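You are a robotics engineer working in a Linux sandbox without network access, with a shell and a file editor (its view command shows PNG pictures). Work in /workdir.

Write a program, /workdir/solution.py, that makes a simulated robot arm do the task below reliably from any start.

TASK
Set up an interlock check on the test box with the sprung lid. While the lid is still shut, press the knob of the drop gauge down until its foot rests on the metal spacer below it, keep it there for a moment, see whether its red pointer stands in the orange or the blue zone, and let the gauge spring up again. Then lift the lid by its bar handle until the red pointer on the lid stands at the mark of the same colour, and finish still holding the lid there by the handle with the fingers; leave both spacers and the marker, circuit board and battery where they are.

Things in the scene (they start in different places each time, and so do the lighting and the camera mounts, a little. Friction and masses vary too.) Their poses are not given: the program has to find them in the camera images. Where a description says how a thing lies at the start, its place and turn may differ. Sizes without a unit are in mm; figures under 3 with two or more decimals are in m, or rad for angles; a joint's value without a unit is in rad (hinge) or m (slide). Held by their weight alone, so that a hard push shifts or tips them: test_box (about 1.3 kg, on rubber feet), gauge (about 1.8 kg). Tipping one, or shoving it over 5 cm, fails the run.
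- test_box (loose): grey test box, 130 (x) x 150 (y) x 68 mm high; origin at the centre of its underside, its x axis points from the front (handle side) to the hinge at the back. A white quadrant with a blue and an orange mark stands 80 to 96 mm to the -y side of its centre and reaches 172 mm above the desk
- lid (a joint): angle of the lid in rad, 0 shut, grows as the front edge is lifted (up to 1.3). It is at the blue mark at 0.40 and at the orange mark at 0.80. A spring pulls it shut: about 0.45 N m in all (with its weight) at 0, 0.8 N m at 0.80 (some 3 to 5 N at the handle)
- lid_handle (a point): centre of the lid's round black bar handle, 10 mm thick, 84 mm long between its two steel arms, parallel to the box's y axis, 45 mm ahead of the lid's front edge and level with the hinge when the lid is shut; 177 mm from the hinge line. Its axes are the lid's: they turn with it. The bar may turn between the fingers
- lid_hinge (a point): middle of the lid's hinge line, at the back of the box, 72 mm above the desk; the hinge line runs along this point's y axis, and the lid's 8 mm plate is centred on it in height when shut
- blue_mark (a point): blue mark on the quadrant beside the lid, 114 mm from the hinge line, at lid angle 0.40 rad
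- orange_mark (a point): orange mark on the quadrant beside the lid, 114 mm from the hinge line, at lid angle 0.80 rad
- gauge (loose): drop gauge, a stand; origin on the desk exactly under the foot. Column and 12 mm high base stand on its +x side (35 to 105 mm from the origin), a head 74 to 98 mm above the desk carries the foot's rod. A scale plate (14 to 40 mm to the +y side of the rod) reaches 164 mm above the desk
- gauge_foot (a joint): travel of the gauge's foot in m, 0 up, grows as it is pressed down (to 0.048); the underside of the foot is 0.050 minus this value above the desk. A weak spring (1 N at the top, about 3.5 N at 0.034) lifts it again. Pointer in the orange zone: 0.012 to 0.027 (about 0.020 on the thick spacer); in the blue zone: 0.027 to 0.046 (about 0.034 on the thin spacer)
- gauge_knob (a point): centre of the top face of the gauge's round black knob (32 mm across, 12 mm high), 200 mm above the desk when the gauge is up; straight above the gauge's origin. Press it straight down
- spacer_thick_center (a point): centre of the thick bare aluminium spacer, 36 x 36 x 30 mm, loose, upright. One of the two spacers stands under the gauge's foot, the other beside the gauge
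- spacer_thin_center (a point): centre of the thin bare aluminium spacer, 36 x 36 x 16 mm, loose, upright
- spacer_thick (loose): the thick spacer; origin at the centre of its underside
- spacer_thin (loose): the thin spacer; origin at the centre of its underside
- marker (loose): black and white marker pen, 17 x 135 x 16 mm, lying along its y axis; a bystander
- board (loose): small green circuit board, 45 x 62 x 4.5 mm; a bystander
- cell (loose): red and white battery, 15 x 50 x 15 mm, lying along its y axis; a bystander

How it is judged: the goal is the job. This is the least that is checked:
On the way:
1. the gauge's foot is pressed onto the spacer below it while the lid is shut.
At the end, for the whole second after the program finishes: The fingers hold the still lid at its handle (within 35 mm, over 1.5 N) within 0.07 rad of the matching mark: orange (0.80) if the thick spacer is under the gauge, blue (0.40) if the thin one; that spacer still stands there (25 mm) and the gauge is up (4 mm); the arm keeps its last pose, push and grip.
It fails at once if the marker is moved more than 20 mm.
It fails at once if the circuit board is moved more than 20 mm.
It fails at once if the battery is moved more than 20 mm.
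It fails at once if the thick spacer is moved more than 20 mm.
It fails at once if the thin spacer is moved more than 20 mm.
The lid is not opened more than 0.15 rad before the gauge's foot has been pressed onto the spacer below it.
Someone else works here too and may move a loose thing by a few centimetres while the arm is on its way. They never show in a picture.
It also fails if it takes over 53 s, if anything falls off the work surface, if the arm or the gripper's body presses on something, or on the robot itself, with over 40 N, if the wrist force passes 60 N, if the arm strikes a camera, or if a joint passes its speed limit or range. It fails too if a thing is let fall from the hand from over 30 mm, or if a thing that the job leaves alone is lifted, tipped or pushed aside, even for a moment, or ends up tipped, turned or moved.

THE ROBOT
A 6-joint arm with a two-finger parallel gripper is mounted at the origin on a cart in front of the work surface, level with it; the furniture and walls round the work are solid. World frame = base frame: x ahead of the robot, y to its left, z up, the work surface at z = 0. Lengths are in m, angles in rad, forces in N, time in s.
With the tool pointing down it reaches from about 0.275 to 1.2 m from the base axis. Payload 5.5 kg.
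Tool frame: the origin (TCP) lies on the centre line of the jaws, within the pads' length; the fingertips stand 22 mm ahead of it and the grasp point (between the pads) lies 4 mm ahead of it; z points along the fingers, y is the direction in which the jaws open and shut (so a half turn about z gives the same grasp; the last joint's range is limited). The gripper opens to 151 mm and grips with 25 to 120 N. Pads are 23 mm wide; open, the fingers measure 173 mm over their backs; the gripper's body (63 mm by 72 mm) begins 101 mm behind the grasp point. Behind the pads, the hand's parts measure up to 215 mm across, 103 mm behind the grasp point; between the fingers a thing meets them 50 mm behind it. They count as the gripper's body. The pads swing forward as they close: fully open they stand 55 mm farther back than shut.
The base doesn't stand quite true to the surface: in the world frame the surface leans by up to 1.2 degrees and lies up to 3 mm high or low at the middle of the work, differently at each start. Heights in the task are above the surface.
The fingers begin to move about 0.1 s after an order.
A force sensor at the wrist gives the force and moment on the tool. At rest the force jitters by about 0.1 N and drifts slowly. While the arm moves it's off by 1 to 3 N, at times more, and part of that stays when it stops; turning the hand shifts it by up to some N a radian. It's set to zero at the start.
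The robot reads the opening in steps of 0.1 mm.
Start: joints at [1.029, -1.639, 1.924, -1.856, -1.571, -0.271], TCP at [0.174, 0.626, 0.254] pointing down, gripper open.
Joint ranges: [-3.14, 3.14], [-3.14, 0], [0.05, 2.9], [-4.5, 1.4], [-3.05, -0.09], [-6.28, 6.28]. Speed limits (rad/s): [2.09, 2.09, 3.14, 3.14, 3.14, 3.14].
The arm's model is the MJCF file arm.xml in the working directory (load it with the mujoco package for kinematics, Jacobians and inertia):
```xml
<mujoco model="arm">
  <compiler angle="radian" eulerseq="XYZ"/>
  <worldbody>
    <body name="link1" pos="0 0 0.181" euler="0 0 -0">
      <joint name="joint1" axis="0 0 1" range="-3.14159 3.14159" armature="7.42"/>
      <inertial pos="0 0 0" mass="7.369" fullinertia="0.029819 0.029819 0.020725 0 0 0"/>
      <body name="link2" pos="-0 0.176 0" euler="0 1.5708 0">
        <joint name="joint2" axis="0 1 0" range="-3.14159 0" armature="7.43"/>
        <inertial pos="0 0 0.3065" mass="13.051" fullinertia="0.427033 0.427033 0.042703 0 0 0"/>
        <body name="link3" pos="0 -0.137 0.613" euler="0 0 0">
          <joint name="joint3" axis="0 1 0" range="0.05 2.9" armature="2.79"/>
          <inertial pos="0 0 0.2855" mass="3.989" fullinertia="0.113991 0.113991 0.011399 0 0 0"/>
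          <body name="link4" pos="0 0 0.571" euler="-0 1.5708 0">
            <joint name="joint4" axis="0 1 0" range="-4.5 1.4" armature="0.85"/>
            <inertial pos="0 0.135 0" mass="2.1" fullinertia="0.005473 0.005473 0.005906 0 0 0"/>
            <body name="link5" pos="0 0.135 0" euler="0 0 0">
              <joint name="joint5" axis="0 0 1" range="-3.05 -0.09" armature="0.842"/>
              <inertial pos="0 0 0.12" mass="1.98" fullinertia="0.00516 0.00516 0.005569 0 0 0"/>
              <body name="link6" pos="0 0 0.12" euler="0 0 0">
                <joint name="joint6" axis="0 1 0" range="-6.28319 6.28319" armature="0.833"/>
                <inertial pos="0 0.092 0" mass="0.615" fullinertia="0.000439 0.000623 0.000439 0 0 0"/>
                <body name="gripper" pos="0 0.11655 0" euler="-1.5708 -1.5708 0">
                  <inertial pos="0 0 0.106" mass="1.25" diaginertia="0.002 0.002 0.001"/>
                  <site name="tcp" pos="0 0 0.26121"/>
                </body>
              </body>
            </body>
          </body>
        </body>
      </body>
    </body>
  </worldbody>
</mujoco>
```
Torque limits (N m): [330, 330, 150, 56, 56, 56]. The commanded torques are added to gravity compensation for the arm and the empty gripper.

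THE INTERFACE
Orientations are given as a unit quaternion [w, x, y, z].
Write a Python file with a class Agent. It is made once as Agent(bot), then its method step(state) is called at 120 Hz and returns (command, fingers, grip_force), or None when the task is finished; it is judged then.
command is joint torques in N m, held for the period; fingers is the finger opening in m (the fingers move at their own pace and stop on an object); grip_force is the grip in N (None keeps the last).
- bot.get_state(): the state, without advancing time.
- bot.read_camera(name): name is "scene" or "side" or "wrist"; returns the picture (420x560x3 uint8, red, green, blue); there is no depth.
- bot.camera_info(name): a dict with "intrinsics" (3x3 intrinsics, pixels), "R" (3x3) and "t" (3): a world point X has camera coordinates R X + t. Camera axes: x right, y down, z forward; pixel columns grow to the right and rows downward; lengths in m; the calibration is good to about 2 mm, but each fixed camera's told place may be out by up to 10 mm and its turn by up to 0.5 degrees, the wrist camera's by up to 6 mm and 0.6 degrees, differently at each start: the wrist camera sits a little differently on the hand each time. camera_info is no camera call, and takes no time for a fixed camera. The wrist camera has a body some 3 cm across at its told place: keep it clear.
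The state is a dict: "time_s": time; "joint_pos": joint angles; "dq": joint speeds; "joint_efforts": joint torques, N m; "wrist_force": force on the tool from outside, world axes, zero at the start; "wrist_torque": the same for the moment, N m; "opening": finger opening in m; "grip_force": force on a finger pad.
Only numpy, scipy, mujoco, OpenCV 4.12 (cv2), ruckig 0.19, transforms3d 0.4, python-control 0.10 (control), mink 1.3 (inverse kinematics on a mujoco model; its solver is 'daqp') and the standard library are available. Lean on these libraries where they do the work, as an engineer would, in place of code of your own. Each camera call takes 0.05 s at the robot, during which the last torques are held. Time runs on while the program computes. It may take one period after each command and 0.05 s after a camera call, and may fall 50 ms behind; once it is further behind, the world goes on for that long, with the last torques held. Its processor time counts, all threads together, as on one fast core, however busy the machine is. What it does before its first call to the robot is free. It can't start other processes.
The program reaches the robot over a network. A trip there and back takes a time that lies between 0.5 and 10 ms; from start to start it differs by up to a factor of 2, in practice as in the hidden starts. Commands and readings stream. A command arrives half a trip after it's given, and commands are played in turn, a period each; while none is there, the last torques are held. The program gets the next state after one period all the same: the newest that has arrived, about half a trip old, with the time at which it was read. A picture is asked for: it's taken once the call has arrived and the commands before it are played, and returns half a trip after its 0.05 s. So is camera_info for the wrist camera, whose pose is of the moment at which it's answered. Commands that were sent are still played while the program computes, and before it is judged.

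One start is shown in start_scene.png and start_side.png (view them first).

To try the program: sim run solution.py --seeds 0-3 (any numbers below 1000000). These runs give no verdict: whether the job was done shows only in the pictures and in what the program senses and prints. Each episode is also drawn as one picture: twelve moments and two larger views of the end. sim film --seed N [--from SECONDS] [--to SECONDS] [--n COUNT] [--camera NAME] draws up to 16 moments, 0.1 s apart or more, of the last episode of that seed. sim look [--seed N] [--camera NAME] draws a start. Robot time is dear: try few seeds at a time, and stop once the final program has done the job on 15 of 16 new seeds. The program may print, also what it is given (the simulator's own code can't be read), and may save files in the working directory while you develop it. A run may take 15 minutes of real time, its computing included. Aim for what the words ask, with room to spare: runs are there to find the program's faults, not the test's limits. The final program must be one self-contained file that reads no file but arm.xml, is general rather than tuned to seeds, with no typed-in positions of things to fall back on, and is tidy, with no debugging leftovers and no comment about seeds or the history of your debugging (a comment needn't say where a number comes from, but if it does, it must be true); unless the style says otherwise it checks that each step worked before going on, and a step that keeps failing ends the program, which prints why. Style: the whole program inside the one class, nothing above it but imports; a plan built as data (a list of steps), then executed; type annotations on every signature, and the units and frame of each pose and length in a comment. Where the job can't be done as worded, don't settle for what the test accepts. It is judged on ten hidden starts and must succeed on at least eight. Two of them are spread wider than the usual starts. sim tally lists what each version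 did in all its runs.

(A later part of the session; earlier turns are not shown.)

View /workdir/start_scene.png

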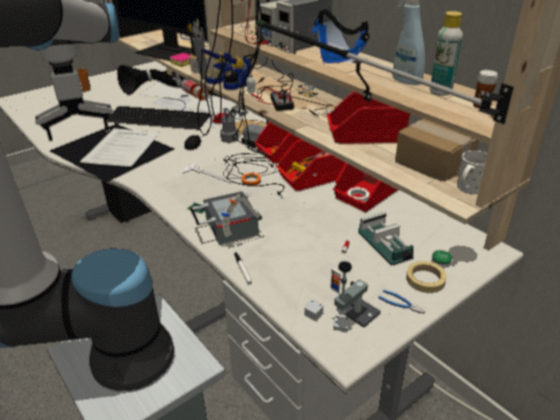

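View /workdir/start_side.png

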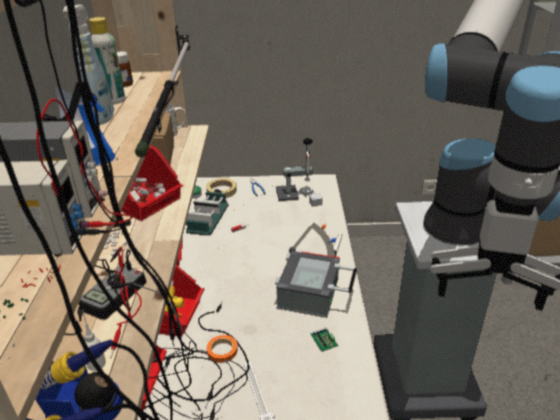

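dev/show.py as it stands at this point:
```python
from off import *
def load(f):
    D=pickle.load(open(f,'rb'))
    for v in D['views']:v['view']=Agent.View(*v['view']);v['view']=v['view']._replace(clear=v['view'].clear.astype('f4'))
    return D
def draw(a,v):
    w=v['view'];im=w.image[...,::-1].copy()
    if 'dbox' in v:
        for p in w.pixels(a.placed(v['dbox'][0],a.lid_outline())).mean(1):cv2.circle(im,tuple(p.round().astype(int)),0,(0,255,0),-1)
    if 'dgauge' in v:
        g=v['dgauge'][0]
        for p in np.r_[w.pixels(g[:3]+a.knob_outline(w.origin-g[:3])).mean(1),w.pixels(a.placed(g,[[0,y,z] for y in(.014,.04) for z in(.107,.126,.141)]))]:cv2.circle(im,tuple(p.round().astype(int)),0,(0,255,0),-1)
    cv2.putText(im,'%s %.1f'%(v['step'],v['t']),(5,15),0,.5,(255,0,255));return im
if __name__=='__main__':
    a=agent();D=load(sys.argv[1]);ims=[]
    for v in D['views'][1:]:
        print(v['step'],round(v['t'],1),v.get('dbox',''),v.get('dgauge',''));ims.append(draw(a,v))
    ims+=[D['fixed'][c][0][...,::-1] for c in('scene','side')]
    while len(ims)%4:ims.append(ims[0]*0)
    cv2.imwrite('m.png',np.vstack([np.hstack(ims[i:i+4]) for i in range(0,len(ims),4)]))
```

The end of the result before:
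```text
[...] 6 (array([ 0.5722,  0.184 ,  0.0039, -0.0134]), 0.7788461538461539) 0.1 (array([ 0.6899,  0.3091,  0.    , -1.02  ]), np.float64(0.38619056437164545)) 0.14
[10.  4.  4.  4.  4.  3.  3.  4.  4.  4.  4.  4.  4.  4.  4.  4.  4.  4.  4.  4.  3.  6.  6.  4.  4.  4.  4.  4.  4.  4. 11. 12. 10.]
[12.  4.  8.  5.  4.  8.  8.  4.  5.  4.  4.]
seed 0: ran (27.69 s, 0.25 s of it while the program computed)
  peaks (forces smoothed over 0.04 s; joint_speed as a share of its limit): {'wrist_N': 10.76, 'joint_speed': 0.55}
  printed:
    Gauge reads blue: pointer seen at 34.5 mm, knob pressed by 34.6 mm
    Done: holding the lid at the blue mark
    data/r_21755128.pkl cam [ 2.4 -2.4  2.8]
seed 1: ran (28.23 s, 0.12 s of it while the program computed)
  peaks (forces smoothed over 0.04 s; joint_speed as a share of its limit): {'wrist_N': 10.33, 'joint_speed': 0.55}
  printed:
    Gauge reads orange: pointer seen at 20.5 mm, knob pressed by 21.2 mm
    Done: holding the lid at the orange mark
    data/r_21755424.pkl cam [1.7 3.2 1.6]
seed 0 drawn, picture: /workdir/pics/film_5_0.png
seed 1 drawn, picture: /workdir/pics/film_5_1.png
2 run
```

```bash
cd /workdir; python dev/show.py data/r_21755128.pkl; cp m.png m0.png; python dev/show.py data/r_21755424.pkl; cat > dev/lg.py <<'E'
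from show import *
D=load(sys.argv[1]);L=D['log'];print([(n,round(t,1)) for n,t in D['steps']]);T=dict(D['steps'])
for a,b,n in((T['press the knob']+1.2,T['release the knob']+1,14),(T['grasp the handle'],99,24)):
    for r in L[(L[:,0]>a)&(L[:,0]<b)][::n]:print('%.2f'%r[0],(r[1:4]*1e3).round(1),r[4:7].round(1),'%.1f %.1f'%(r[7]*1e3,r[8]),((r[1:4]-fk(r[15:21])[0])*1e3).round(1))
E
python dev/lg.py data/r_21755424.pkl
```

View /workdir/m.png

View /workdir/m0.png

View /workdir/pics/film_5_1.png

```text
survey the desk 2.6 (array([ 0.5702,  0.1812,  0.0054, -0.0127]), 0.8846153846153846) (array([ 0.4805, -0.1057,  0.    , -0.02  ]), np.float64(0.6205897510517389))
survey the desk 4.6 (array([ 0.5711,  0.1808,  0.0017, -0.0183]), 0.8653846153846154) (array([ 0.4806, -0.1044,  0.    ,  0.    ]), np.float64(0.6060160975903273))
find the gauge 6.0  (array([ 0.4802, -0.1035,  0.    ,  0.    ]), np.float64(0.5413238652205715))
find the gauge 7.4  (array([ 0.4805, -0.1031,  0.    ,  0.    ]), np.float64(0.8834167284270127))
press the knob 8.2  (array([ 0.48  , -0.1025,  0.0005,  0.    ]), 0.8333333333333334)
read the pointer 13.2  
release the knob 15.9  
find the box 18.3 (array([ 0.5722,  0.1841,  0.0035, -0.012 ]), 0.8269230769230769) 
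find the box 19.3 (array([ 0.5717,  0.184 ,  0.0039, -0.0134]), 0.8173076923076923) 
find the box 20.3 (array([ 0.5708,  0.1836,  0.0044, -0.015 ]), 0.6730769230769231) 
grasp the handle 21.7 (array([ 0.5705,  0.1836,  0.0041, -0.0125]), 0.6346153846153846) 
hold at the mark 25.1  
hold at the mark 26.1  
survey the desk 2.6 (array([ 0.6041,  0.158 , -0.003 ,  0.2751]), 1.0) (array([0.4861, 0.3901, 0.    , 0.96  ]), np.float64(0.3298036283813417))
survey the desk 4.6 (array([ 0.6043,  0.1589, -0.004 ,  0.2712]), 1.0) (array([ 0.5696, -0.1437,  0.    , -0.24  ]), np.float64(0.5373329357632125))
find the gauge 6.2  (array([ 0.5701, -0.144 ,  0.    , -0.22  ]), np.float64(0.596478941074262))
find the gauge 7.5  (array([ 0.5701, -0.1439,  0.    , -0.2   ]), np.float64(0.6382784587331116))
press the knob 8.3  (array([ 0.5699, -0.1435,  0.    , -0.2   ]), np.float64(0.6065571596845984))
read the pointer 12.6  
release the knob 15.0  
find the box 17.5 (array([ 0.6028,  0.158 , -0.0022,  0.2729]), 0.8076923076923077) 
find the box 18.5 (array([ 0.6029,  0.1579, -0.0023,  0.2749]), 0.8076923076923077) 
find the box 19.6 (array([ 0.6027,  0.1582, -0.0024,  0.273 ]), 0.7019230769230769) 
grasp the handle 20.9 (array([ 0.6028,  0.1581, -0.0024,  0.2733]), 0.6442307692307693) 
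hold at the mark 25.8  
hold at the mark 26.8  
[('calibrate the camera', 0.0), ('survey the desk', 0.2), ('find the gauge', 5.0), ('press the knob', 7.6), ('read the pointer', 12.0), ('release the knob', 13.2), ('find the box', 15.7), ('grasp the handle', 19.8), ('lift the lid', 22.1), ('hold at the mark', 25.4)]
8.85 [ 578.9 -145.4  233.3] [-0.8  3.2  0.2] 0.0 0.0 [-0.1  0.   0. ]
8.97 [ 574.3 -144.4  232.5] [-0.7  3.4  0.3] 0.0 0.0 [-0. -0.  0.]
9.08 [ 574.3 -144.4  232.5] [-0.2  3.4  0.2] 0.0 0.0 [ 0.1 -0.   0. ]
9.20 [ 574.3 -144.4  232.4] [-0.2  3.5  0.2] 0.0 0.0 [0. 0. 0.]
9.32 [ 574.3 -144.4  232.4] [-0.2  3.6  0.2] 0.0 0.0 [0. 0. 0.]
9.43 [ 574.3 -144.4  231.4] [-0.   3.5  0.5] 0.0 0.0 [0. 0. 0.]
9.55 [ 574.2 -144.4  229.4] [0.  3.7 0.5] -0.0 0.0 [-0. -0.  0.]
9.67 [ 574.2 -144.4  227. ] [0.1 3.4 0.4] -0.0 0.0 [-0. -0. -0.]
9.78 [ 574.2 -144.4  224.7] [-0.1  3.2  0.7] -0.0 0.0 [-0.  0. -0.]
9.90 [ 574.4 -144.4  222.5] [-1.1  3.6  1.8] 0.0 0.7 [ 0.1 -0.1  0.2]
10.02 [ 574.3 -144.5  220.3] [-1.1  4.1  1.6] 0.0 0.8 [ 0.1 -0.1  0.3]
10.13 [ 574.3 -144.5  218.1] [-1.2  3.8  2.2] 0.0 0.8 [ 0.1 -0.1  0.3]
10.25 [ 574.3 -144.5  215.7] [-1.2  3.7  2.4] 0.0 0.9 [ 0.  -0.1  0.4]
10.37 [ 574.3 -144.5  213.4] [-1.5  3.7  2.5] 0.0 1.0 [ 0.  -0.1  0.4]
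10.48 [ 574.2 -144.5  211.1] [-1.3  3.9  2.8] 0.0 1.0 [-0.  -0.1  0.4]
10.60 [ 574.2 -144.5  208.8] [-1.2  3.9  2.6] 0.0 1.1 [-0.  -0.1  0.4]
10.72 [ 574.2 -144.5  206.4] [-2.1  3.9  2.8] 0.0 1.2 [-0.1 -0.1  0.4]
10.83 [ 574.2 -144.5  204.1] [-2.2  4.3  2.9] 0.0 1.3 [-0.1 -0.1  0.4]
10.95 [ 574.7 -144.9  203.3] [-2.8  4.2  6.6] 0.0 3.0 [ 0.5 -0.5  1.5]
11.07 [ 574.8 -144.9  203.3] [-2.9  4.4  6. ] 0.0 2.8 [ 0.5 -0.5  1.5]
11.18 [ 574.8 -144.9  203.3] [-2.9  4.4  6.1] 0.0 2.9 [ 0.5 -0.5  1.5]
11.30 [ 574.8 -144.9  203.3] [-3.1  4.6  6. ] 0.0 2.9 [ 0.6 -0.5  1.5]
11.42 [ 574.8 -144.9  203.3] [-3.6  4.8  7.1] 0.0 3.4 [ 0.6 -0.5  1.6]
11.53 [ 574.9 -145.   203.2] [-4.8  5.3  9.4] 0.0 4.5 [ 0.7 -0.6  1.9]
11.65 [ 574.9 -145.   203.3] [-4.2  5.2  8.3] 0.0 3.9 [ 0.6 -0.6  2. ]
11.77 [ 574.9 -145.   203.3] [-4.4  5.1  8.7] 0.0 4.1 [ 0.6 -0.6  2. ]
11.88 [ 574.9 -145.   203.3] [-4.4  5.2  8.4] 0.0 4.1 [ 0.6 -0.6  2. ]
12.00 [ 574.9 -145.   203.3] [-4.3  4.8  8.3] 0.0 4.0 [ 0.6 -0.6  2. ]
12.12 [ 574.9 -145.   203.3] [-4.4  5.   8.5] 0.0 4.0 [ 0.6 -0.6  2. ]
12.23 [ 574.9 -145.   203.3] [-4.6  5.2  8.5] 0.0 4.1 [ 0.6 -0.6  2. ]
12.35 [ 574.9 -145.   203.3] [-4.3  5.   8.5] 0.0 4.1 [ 0.6 -0.6  2. ]
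12.47 [ 574.9 -145.   203.3] [-4.4  5.2  8.7] 0.0 4.1 [ 0.6 -0.6  2. ]
12.58 [ 574.9 -145.   203.3] [-4.4  5.3  8.2] 0.0 4.0 [ 0.6 -0.6  2. ]
12.76 [ 574.9 -145.   203.3] [-4.6  5.5  8.5] 0.0 4.0 [ 0.6 -0.6  2. ]
12.88 [ 574.9 -145.   203.3] [-4.4  5.3  8.5] 0.0 4.0 [ 0.6 -0.6  2. ]
12.99 [ 574.9 -145.   203.3] [-4.4  5.3  8.7] 0.0 4.0 [ 0.6 -0.6  2. ]
13.11 [ 574.9 -145.   203.3] [-4.5  5.3  8.8] 0.0 4.1 [ 0.6 -0.6  2. ]
13.22 [ 574.9 -145.   203.3] [-4.6  5.1  8.4] 0.0 4.1 [ 0.6 -0.6  2. ]
13.34 [ 574.8 -144.9  203.3] [-3.6  5.   6.5] 0.0 3.0 [ 0.6 -0.5  1.9]
13.46 [ 574.6 -144.8  204.6] [-0.5  3.2  2.2] 0.0 1.1 [ 0.4 -0.4  1.2]
13.57 [ 574.7 -144.8  209.4] [-0.8  3.2  2.3] 0.0 0.9 [ 0.4 -0.4  0.9]
13.69 [ 574.7 -144.8  215.1] [-0.   3.2  1.6] 0.0 0.8 [ 0.5 -0.4  0.8]
13.81 [ 574.8 -144.8  220.9] [0.4 2.8 1.2] 0.0 0.6 [ 0.5 -0.4  0.7]
13.93 [ 574.6 -144.6  226.4] [-0.2  3.7  0.2] 0.0 0.0 [ 0.3 -0.2  0.5]
14.04 [ 574.3 -144.4  231.5] [-0.   3.2  1.2] 0.0 0.0 [ 0.1 -0.1  0.1]
14.16 [ 574.3 -144.4  234.2] [0.  3.6 1.1] -0.0 0.0 [ 0. -0.  0.]
19.81 [497.  128.  118.7] [-3.3  2.3  0.1] 40.0 0.0 [ 0. -0. -0.]
20.01 [497.  128.  117.2] [-3.3  2.7  0.8] 40.0 0.0 [ 0. -0.  0.]
20.21 [496.9 128.2 104.3] [-3.6  3.2  0.3] 40.0 0.0 [-0.  0. -0.]
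20.41 [496.9 128.4  88.4] [-3.5  2.8 -0.2] 40.0 0.0 [ 0. -0. -0.]
20.61 [496.8 128.6  75.3] [-3.7  2.1 -0.9] 40.0 0.0 [-0.  0. -0.]
20.81 [496.8 128.6  73.7] [-3.4  2.4  0.4] 40.0 0.0 [0.  0.  0.1]
21.07 [496.8 128.5  73.6] [-3.5  2.7  0.4] 40.0 0.0 [ 0.  -0.1  0. ]
21.27 [496.8 128.6  73.6] [-3.   2.3  0.1] 38.5 0.0 [0. 0. 0.]
21.47 [497.  128.7  73.7] [-2.8  2.6  3.1] 7.8 31.6 [0.2 0.1 0.1]
21.67 [497.  128.7  73.8] [-4.1  2.5  1.9] 7.8 30.8 [0.2 0.1 0.2]
21.87 [497.  128.7  73.8] [-4.1  2.3  2. ] 7.8 30.8 [0.2 0.1 0.2]
22.07 [497.  128.7  73.8] [-3.8  2.7  1.8] 7.8 30.8 [0.2 0.1 0.2]
22.27 [497.  128.7  73.8] [-3.5  2.6  1.1] 7.8 30.8 [0.2 0.1 0.2]
22.47 [497.  128.7  77.9] [-1.7  2.4 -3. ] 7.8 30.1 [ 0.2  0.1 -0.2]
22.67 [497.5 128.8  87.5] [-0.7  2.2 -4.2] 7.8 29.9 [ 0.1  0.  -0.5]
22.87 [498.4 129.1  97.2] [-0.   2.7 -5.1] 7.8 29.7 [ 0.   0.  -0.7]
23.07 [499.8 129.6 107. ] [-0.3  3.2 -5.5] 7.7 29.7 [-0.2  0.1 -0.8]
23.27 [501.5 130.2 116.6] [-0.5  2.9 -5.7] 7.7 29.7 [-0.7  0.1 -0.9]
23.47 [503.4 131.  126. ] [-0.4  2.5 -5.9] 7.7 29.8 [-1.3  0.2 -1.1]
23.67 [505.8 131.9 135.3] [-1.2  2.5 -6.1] 7.7 29.8 [-2.2  0.2 -1.3]
23.87 [508.4 132.9 144.3] [-1.1  2.9 -6.8] 7.7 29.8 [-3.2  0.2 -1.5]
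24.07 [511.4 134.  153.2] [-1.2  2.8 -7.3] 7.6 29.8 [-4.4  0.1 -1.6]
24.27 [514.7 135.2 161.7] [-1.   2.3 -7.2] 7.6 29.8 [-5.8 -0.  -1.8]
24.47 [518.2 136.5 170. ] [-1.3  2.4 -7.6] 7.6 29.8 [-7.3 -0.2 -2. ]
24.67 [522.1 137.9 177.9] [-1.3  2.8 -8.5] 7.6 29.9 [-9.  -0.3 -2.2]
24.87 [526.3 139.4 185.6] [-2.3  2.5 -7.9] 7.6 30.0 [-10.8  -0.5  -2.4]
25.07 [530.8 141.1 192.8] [-1.5  2.2 -8.8] 7.5 29.9 [-12.8  -0.6  -2.6]
25.27 [533.5 142.3 197.5] [-1.6  2.5 -8.8] 7.5 29.9 [-14.7  -0.7  -2.7]
25.47 [531.9 142.4 197.7] [-2.3  2.5 -9.2] 7.5 29.9 [-16.6  -0.7  -2.8]
25.67 [530.3 142.4 197.8] [-1.9  2.6 -9.3] 7.5 29.9 [-18.2  -0.6  -2.8]
25.92 [528.8 142.5 197.8] [-2.   2.7 -9.4] 7.5 29.9 [-19.7  -0.6  -2.7]
26.12 [527.7 142.5 197.9] [-1.9  2.4 -9.3] 7.5 29.9 [-20.8  -0.5  -2.7]
26.32 [526.8 142.6 197.9] [-1.9  2.5 -9.2] 7.5 29.9 [-21.7  -0.5  -2.7]
26.52 [526.1 142.6 197.9] [-1.8  2.6 -9.3] 7.5 29.9 [-22.4  -0.5  -2.6]
26.72 [525.5 142.6 198. ] [-2.   2.6 -9.5] 7.5 29.9 [-23.   -0.4  -2.6]
```

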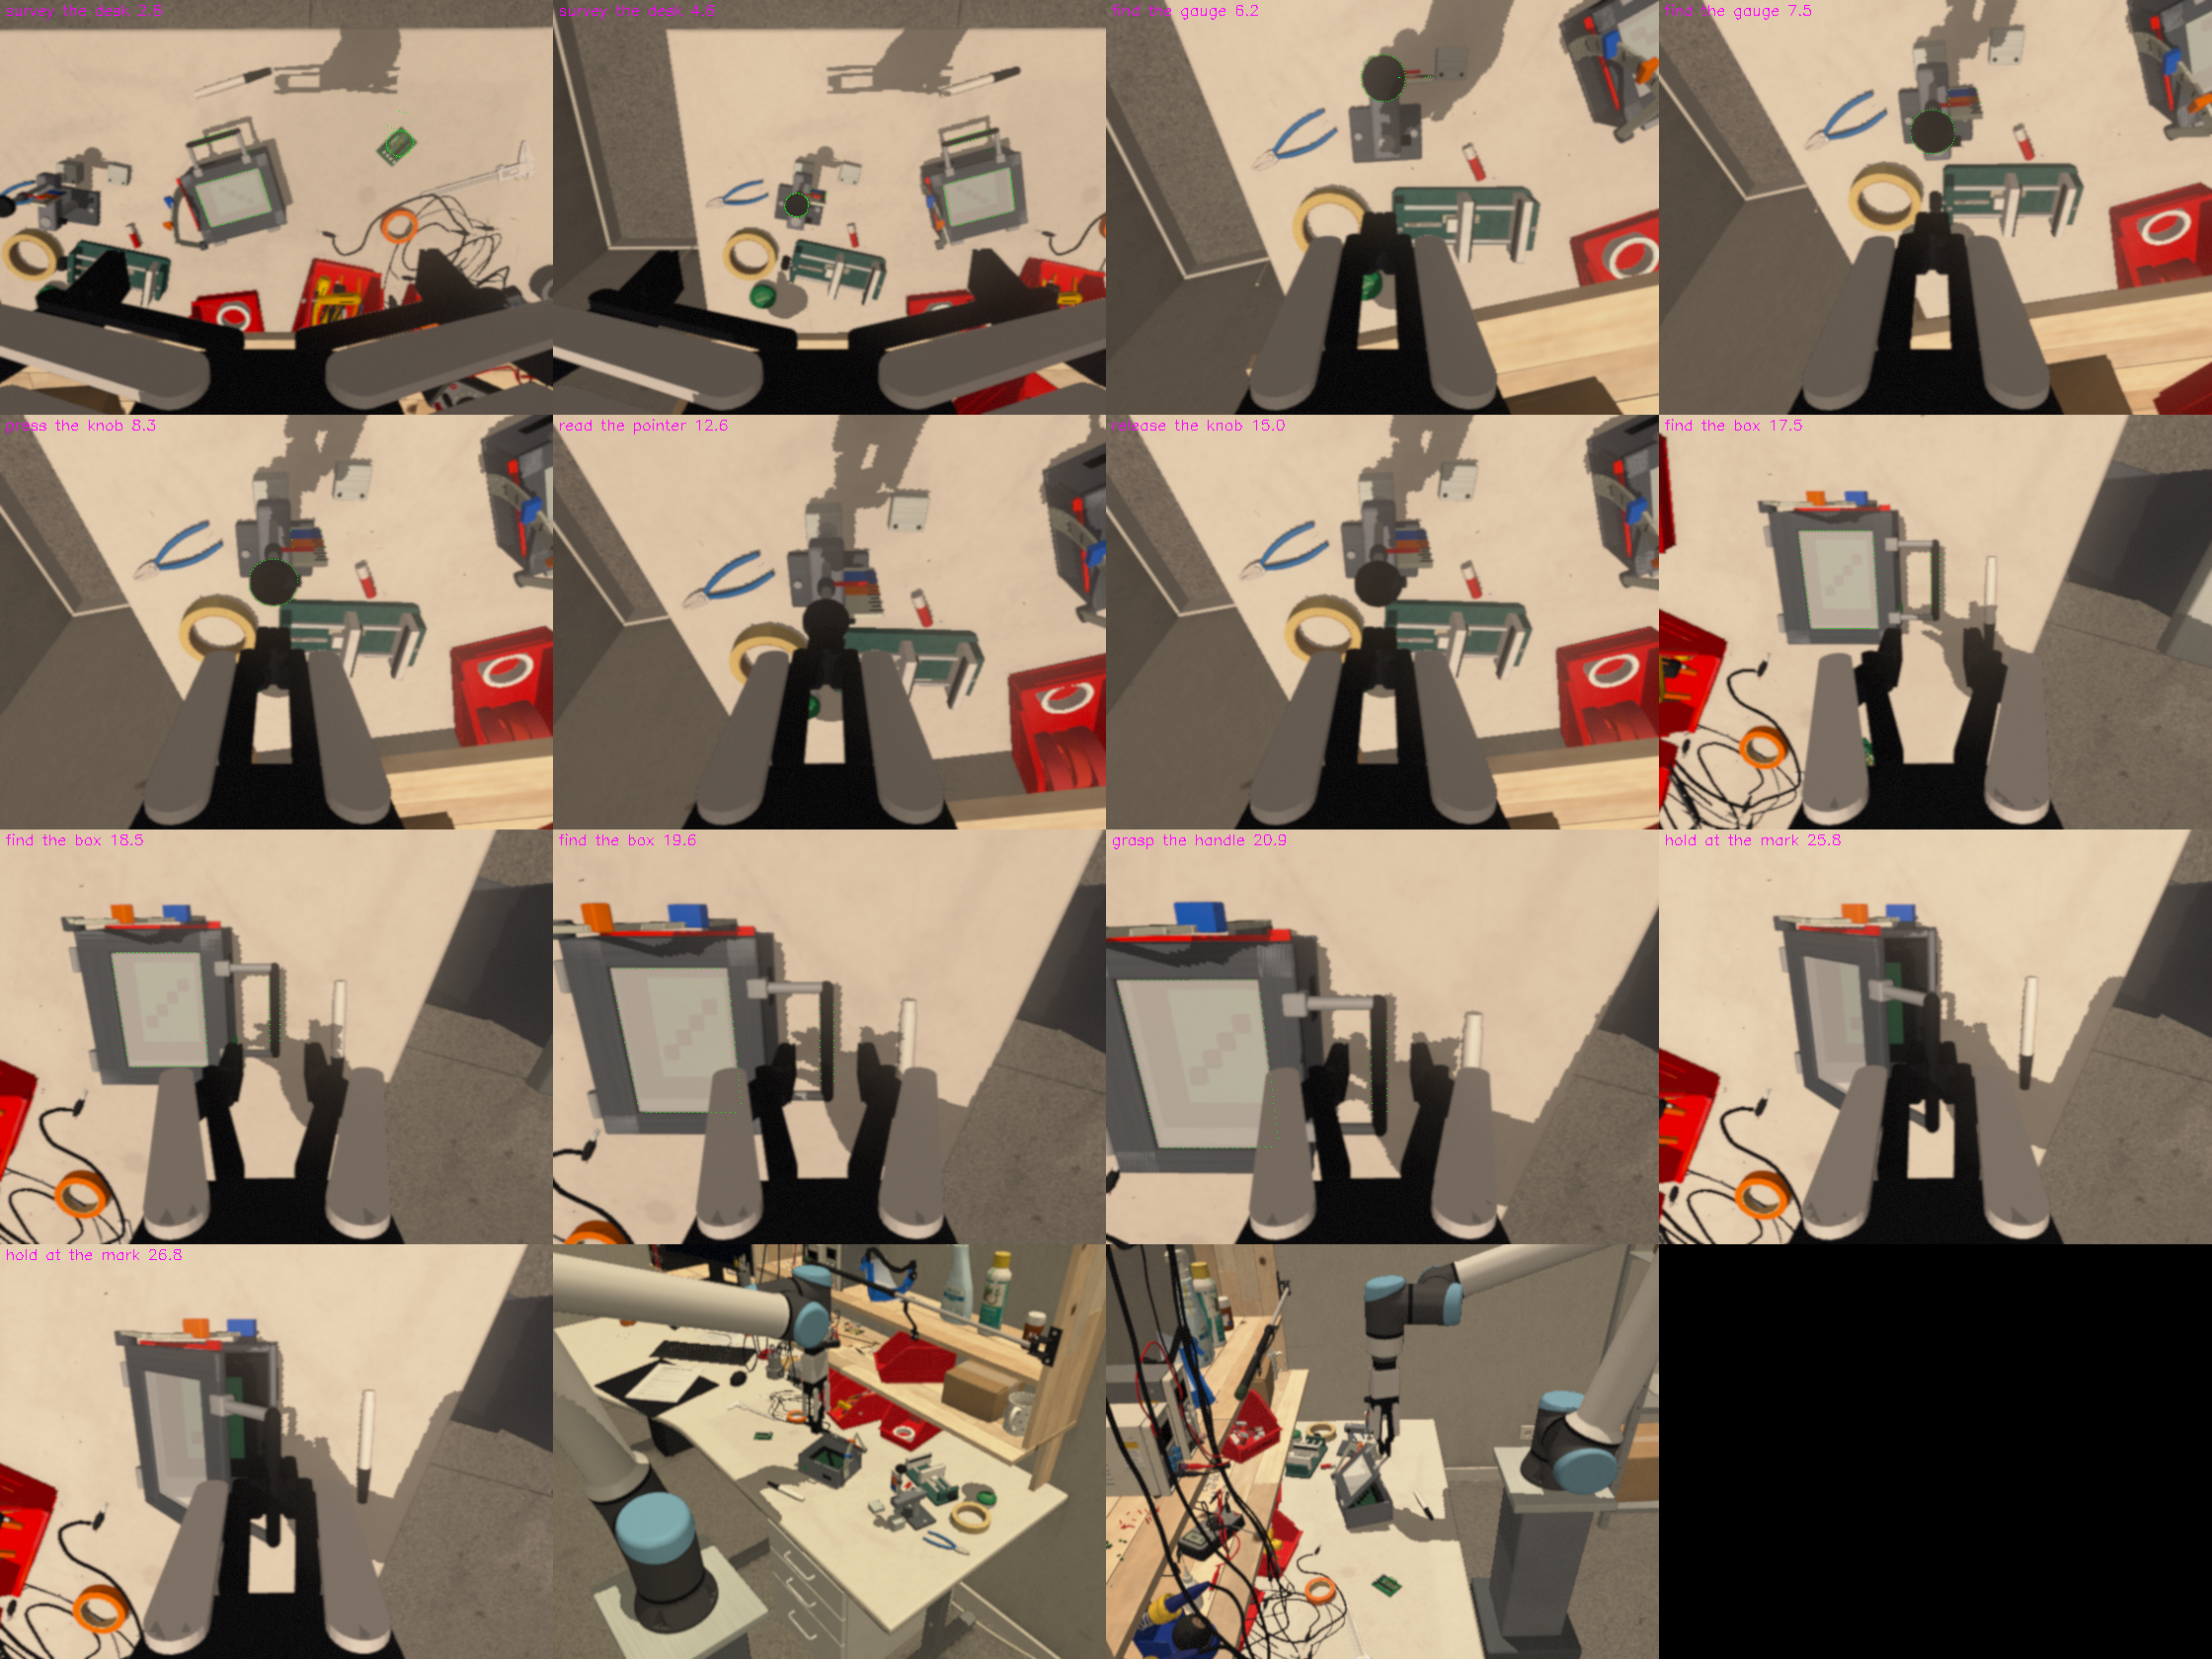

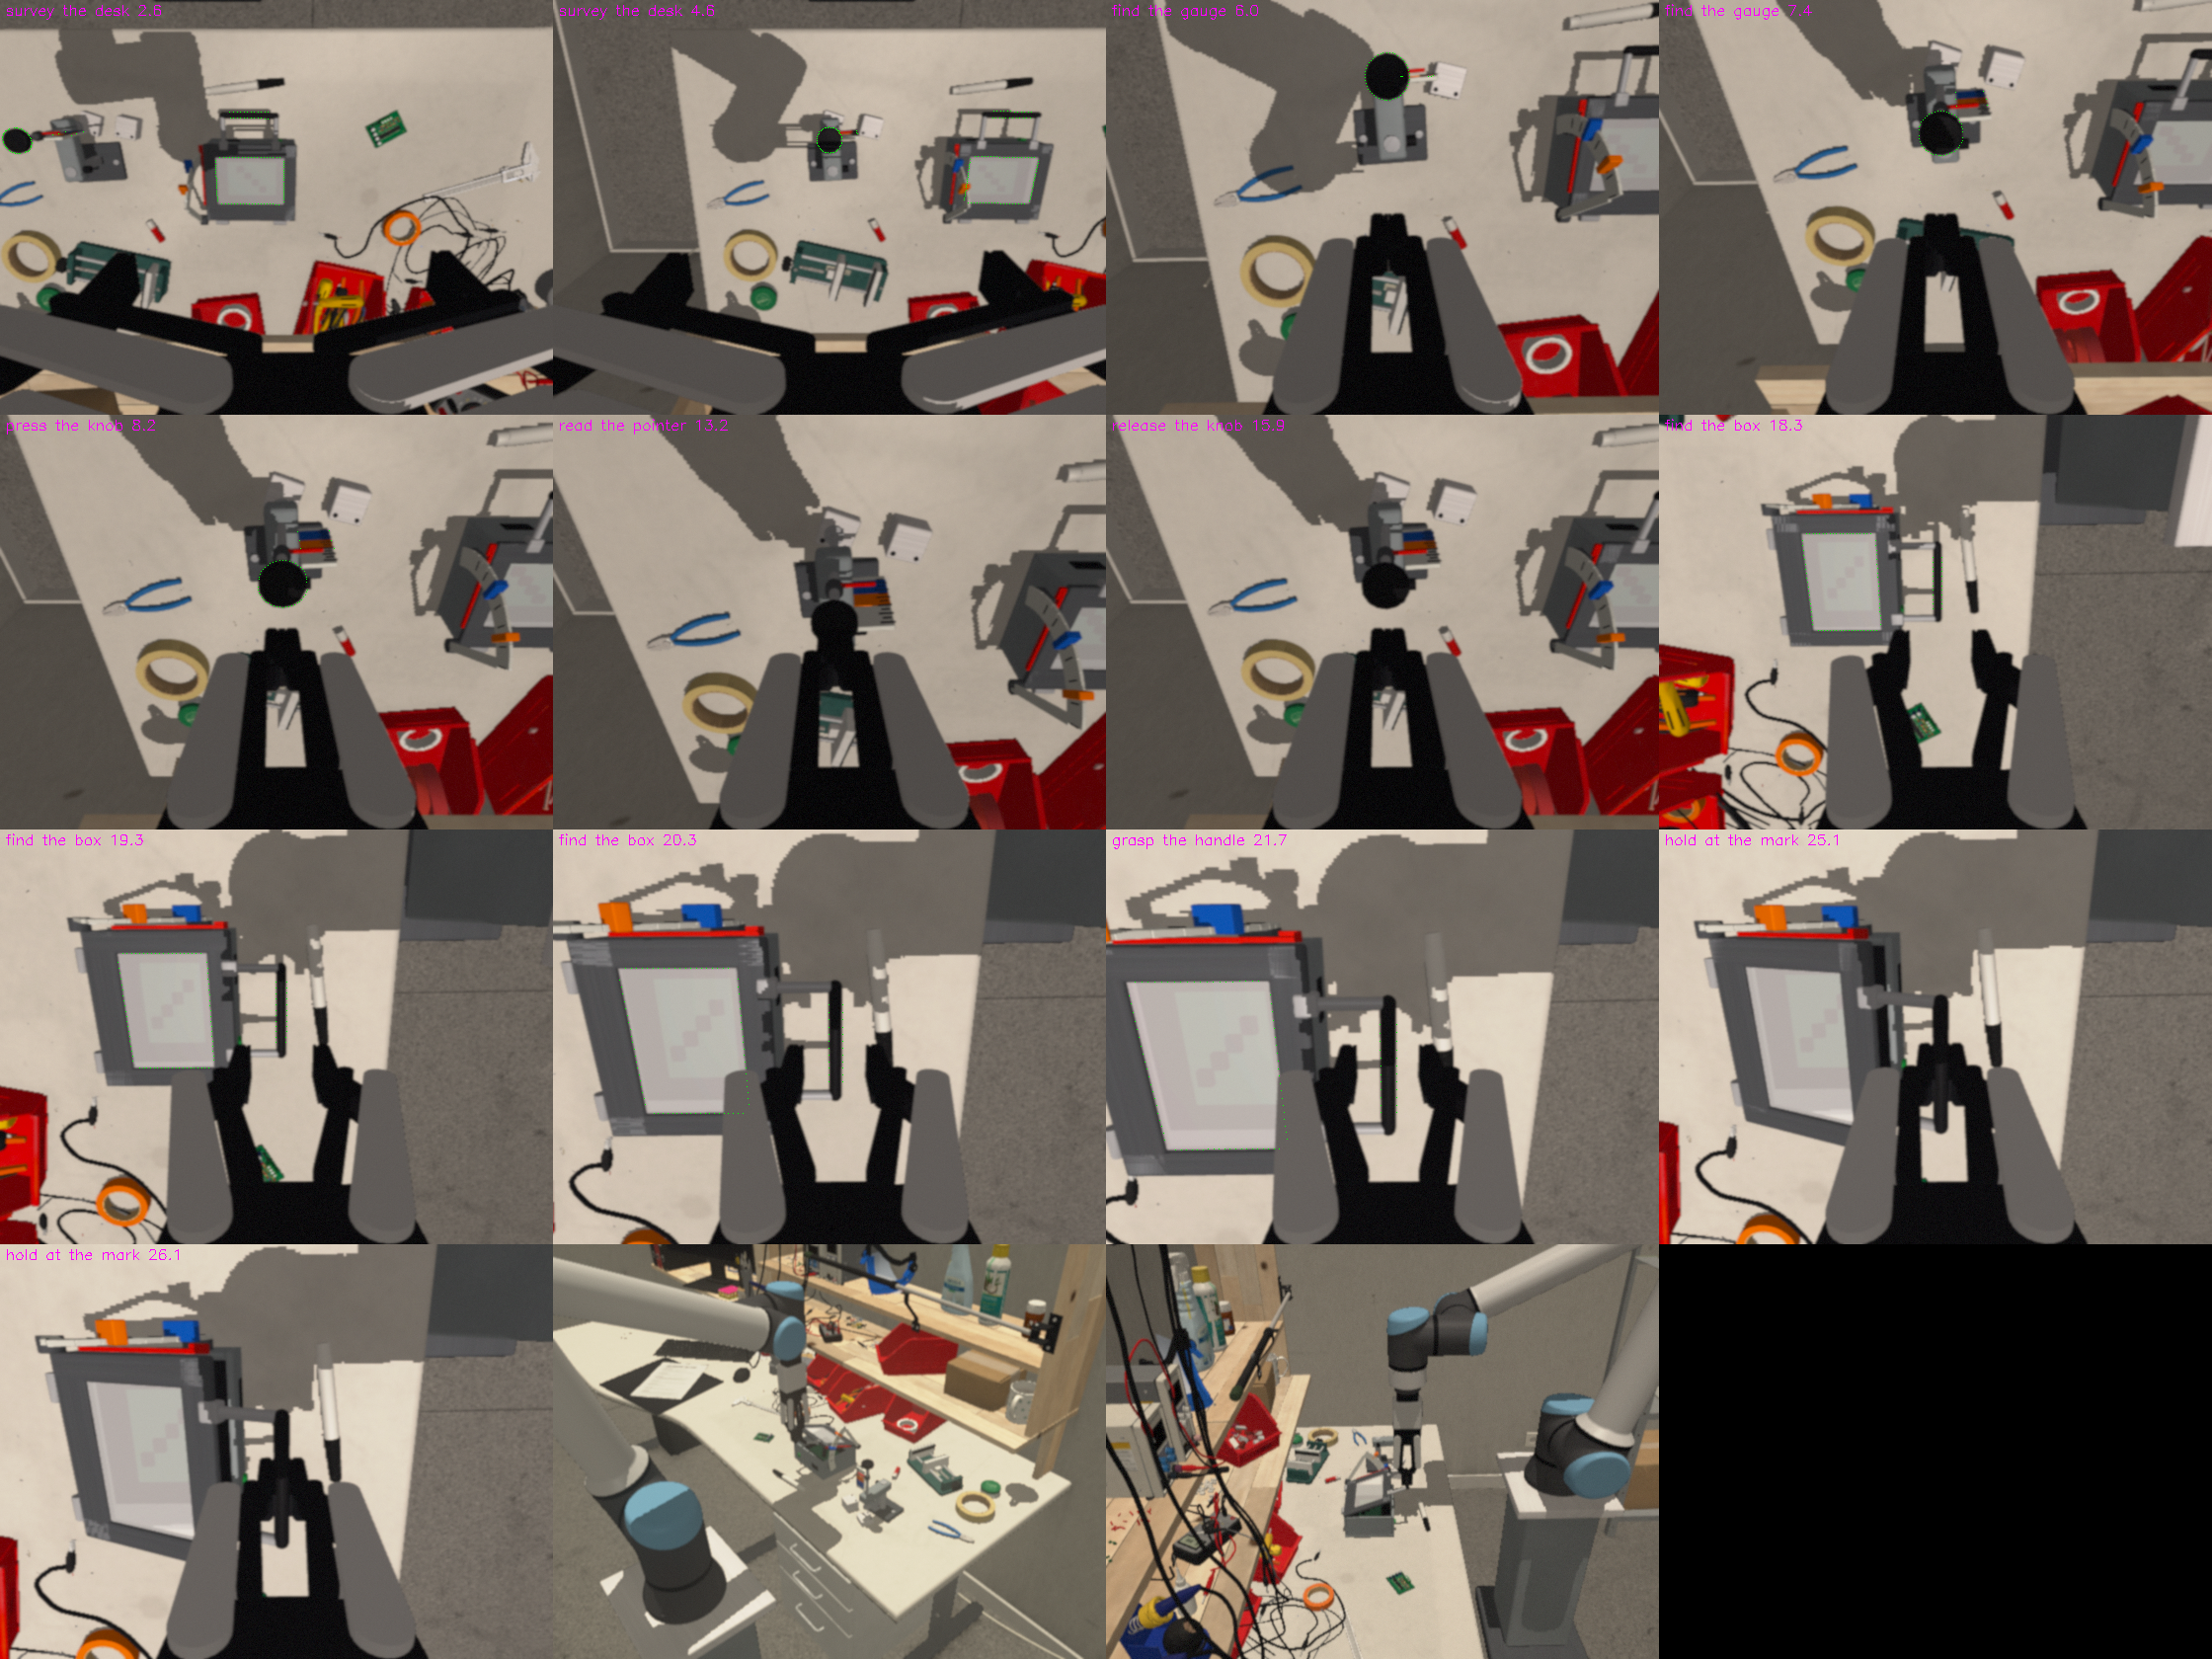

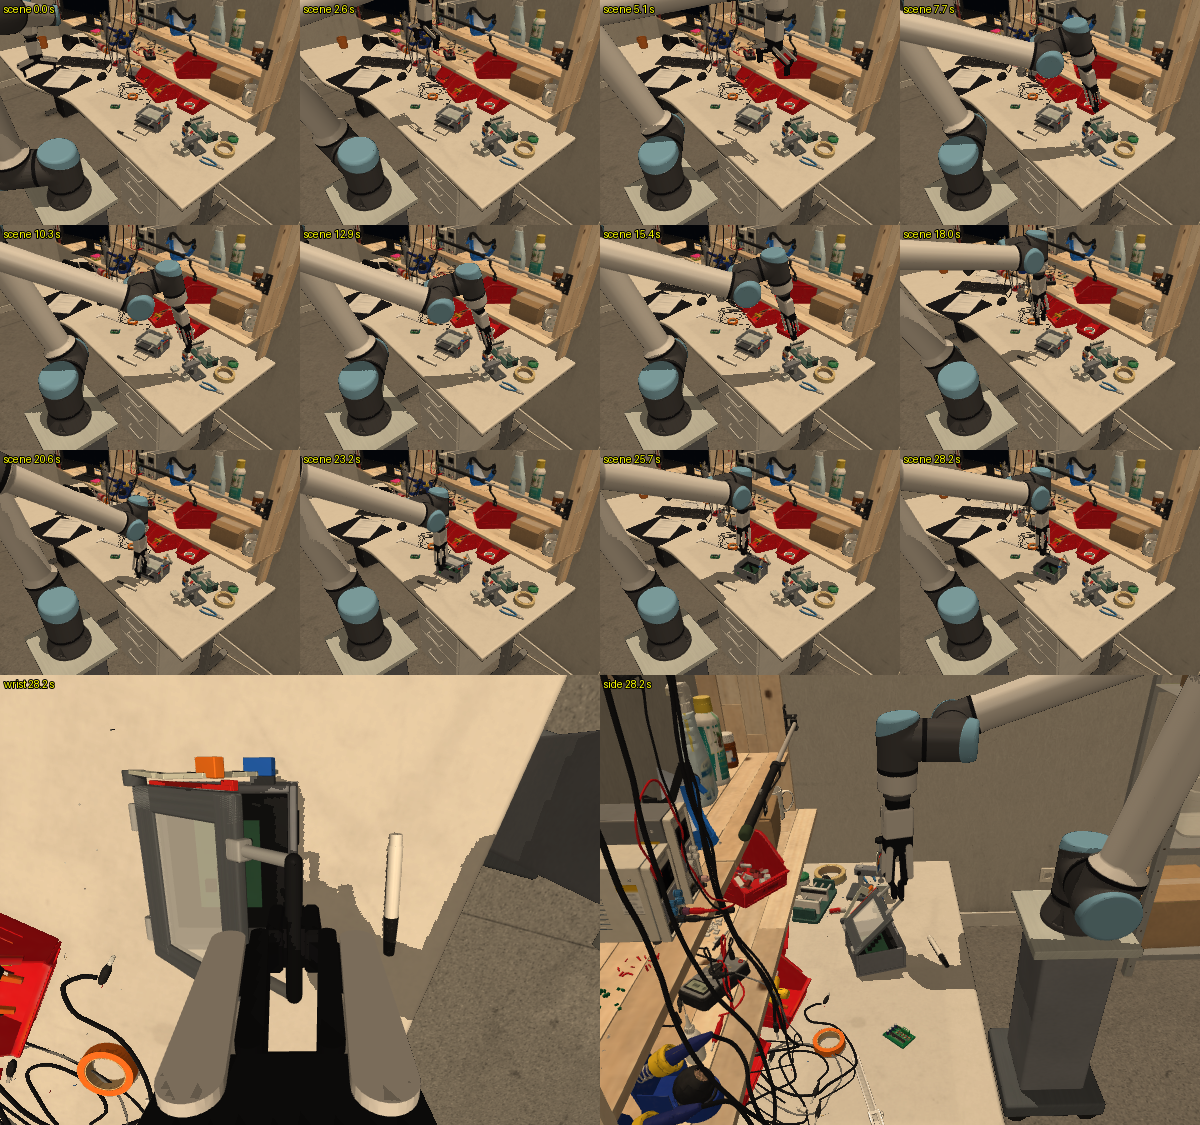

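```bash
cd /workdir; cat > dev/lid.py <<'E'
from show import *
def lidfit(a,v,box,guess):
    w=v['view'];O=a.lid_outline()[:80];best=None
    for th in guess+np.arange(-.3,.11,.025):
        def seen(x):return w.pixels(a.placed(x[:4],a.lid_points(O,x[4])))
        r=run(a.fit_outline(w,seen,np.r_[box,th],np.array([.01,.01,.003,.05,.1]),(8,4,2)))
        if best is None or r[1]>best[1]:best=r
    return best
if __name__=='__main__':
  a=agent();out=[]
  for f in sys.argv[1:]:
    D=load(f)
    for v in D['views']:
        if v['step']=='hold at the mark':
            x,s=lidfit(a,v,D['box'],v['lid']);p,R=v['tool'];w=v['view']
            print(f,'cmd %.3f fit %.3f'%(v['lid'],x[4]),'box shift',((x[:4]-D['box'])*1e3).round(1),round(s,2),'bar in tool',(R.T@(a.placed(x[:4],a.lid_points(a.HANDLE,x[4]))-p)*1e3).round(1))
            im=cv2.resize(w.image[...,::-1],None,fx=3,fy=3,interpolation=cv2.INTER_CUBIC)
            for q in np.r_[w.pixels(a.placed(x[:4],a.lid_points(a.lid_outline(),x[4]))).mean(1),w.pixels(a.placed(D['box'],[a.lid_points(np.array([-.047,-.088,.072]),t) for t in(.4,.8)]))]:cv2.circle(im,tuple((q*3+1).round().astype(int)),2,(0,255,0),-1)
            out.append(im[150:1000,130:1030])
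  while len(out)%2:out.append(out[0]*0)
  cv2.imwrite('m.png',np.vstack([np.hstack(out[i:i+2]) for i in range(0,len(out),2)]))
E
python dev/lid.py data/r_21755128.pkl data/r_21755424.pkl; python dev/lg.py data/r_21755128.pkl | tail -22
```

View /workdir/m.png

```text
data/r_21755128.pkl cmd 0.400 fit 0.383 box shift [-3.8 -0.3 -0.2 -1.7] 0.89 bar in tool [-0.  -0.7  5.8]
data/r_21755128.pkl cmd 0.400 fit 0.390 box shift [-5.8 -0.3 -0.7  8.2] 0.91 bar in tool [ 1.  -1.1  5.1]
data/r_21755424.pkl cmd 0.800 fit 0.771 box shift [-14.1   0.8  -2.1  -7.2] 0.74 bar in tool [-0.2 -1.5  6.9]
data/r_21755424.pkl cmd 0.800 fit 0.772 box shift [-17.9   1.7  -4.  -14.1] 0.75 bar in tool [-1.2 -2.2  8.9]
21.81 [460.8 185.2  80.4] [-0.4 -6.3 -0. ] 40.0 0.0 [ 0. -0. -0.]
22.01 [460.8 185.2  80.4] [-0.3 -6.2 -0. ] 37.4 0.0 [-0. -0. -0.]
22.21 [460.9 185.2  80.5] [-1.6 -6.4  2.5] 7.6 31.0 [0.1 0.  0.1]
22.41 [460.9 185.2  80.6] [-0.9 -6.2  1.5] 7.6 30.7 [0.1 0.  0.2]
22.61 [460.9 185.2  80.6] [-1.3 -6.2  1.5] 7.6 30.8 [0.1 0.  0.2]
22.81 [460.9 185.2  80.6] [-1.4 -6.4  1.6] 7.6 30.7 [0.1 0.  0.2]
23.01 [460.9 185.2  80.6] [-1.  -6.   0.9] 7.6 30.7 [0.1 0.  0.2]
23.21 [460.9 185.2  85. ] [ 0.8 -6.  -3.5] 7.6 30.1 [-0.  -0.  -0.3]
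23.41 [461.2 185.1  94.6] [ 1.7 -6.4 -4.2] 7.6 29.9 [-0.2 -0.1 -0.6]
23.61 [462.  185.  104.3] [ 1.9 -6.3 -4.9] 7.6 29.8 [-0.5 -0.2 -0.7]
23.81 [463.4 184.9 114. ] [ 2.6 -6.3 -5.3] 7.5 29.8 [-0.8 -0.3 -0.8]
24.01 [465.1 184.8 123.7] [ 1.6 -6.3 -5.4] 7.5 29.8 [-1.3 -0.3 -1. ]
24.21 [467.2 184.8 133.1] [ 2.7 -6.4 -6.3] 7.5 29.9 [-2.  -0.4 -1.1]
24.41 [469.6 184.7 142.3] [ 1.7 -6.3 -5.8] 7.5 29.9 [-2.9 -0.4 -1.3]
24.61 [470.9 184.7 147.7] [ 2.3 -6.  -5.9] 7.5 29.9 [-3.8 -0.4 -1.4]
24.81 [470.  184.7 147.8] [ 1.4 -6.1 -6.3] 7.5 29.9 [-4.8 -0.4 -1.5]
25.01 [469.3 184.7 147.9] [ 1.5 -6.3 -6.2] 7.5 29.9 [-5.5 -0.4 -1.4]
25.27 [468.4 184.7 147.8] [ 1.8 -6.5 -6.4] 7.5 29.9 [-6.4 -0.4 -1.4]
25.47 [467.9 184.7 147.9] [ 2.  -6.3 -6.3] 7.5 29.9 [-6.8 -0.3 -1.4]
25.67 [467.5 184.7 147.9] [ 2.  -6.4 -6.3] 7.5 29.9 [-7.2 -0.4 -1.4]
25.87 [467.2 184.7 147.9] [ 1.9 -6.4 -6.2] 7.5 29.9 [-7.6 -0.3 -1.4]
26.07 [467.  184.7 147.9] [ 1.9 -6.5 -5.9] 7.5 29.9 [-7.8 -0.3 -1.4]
```

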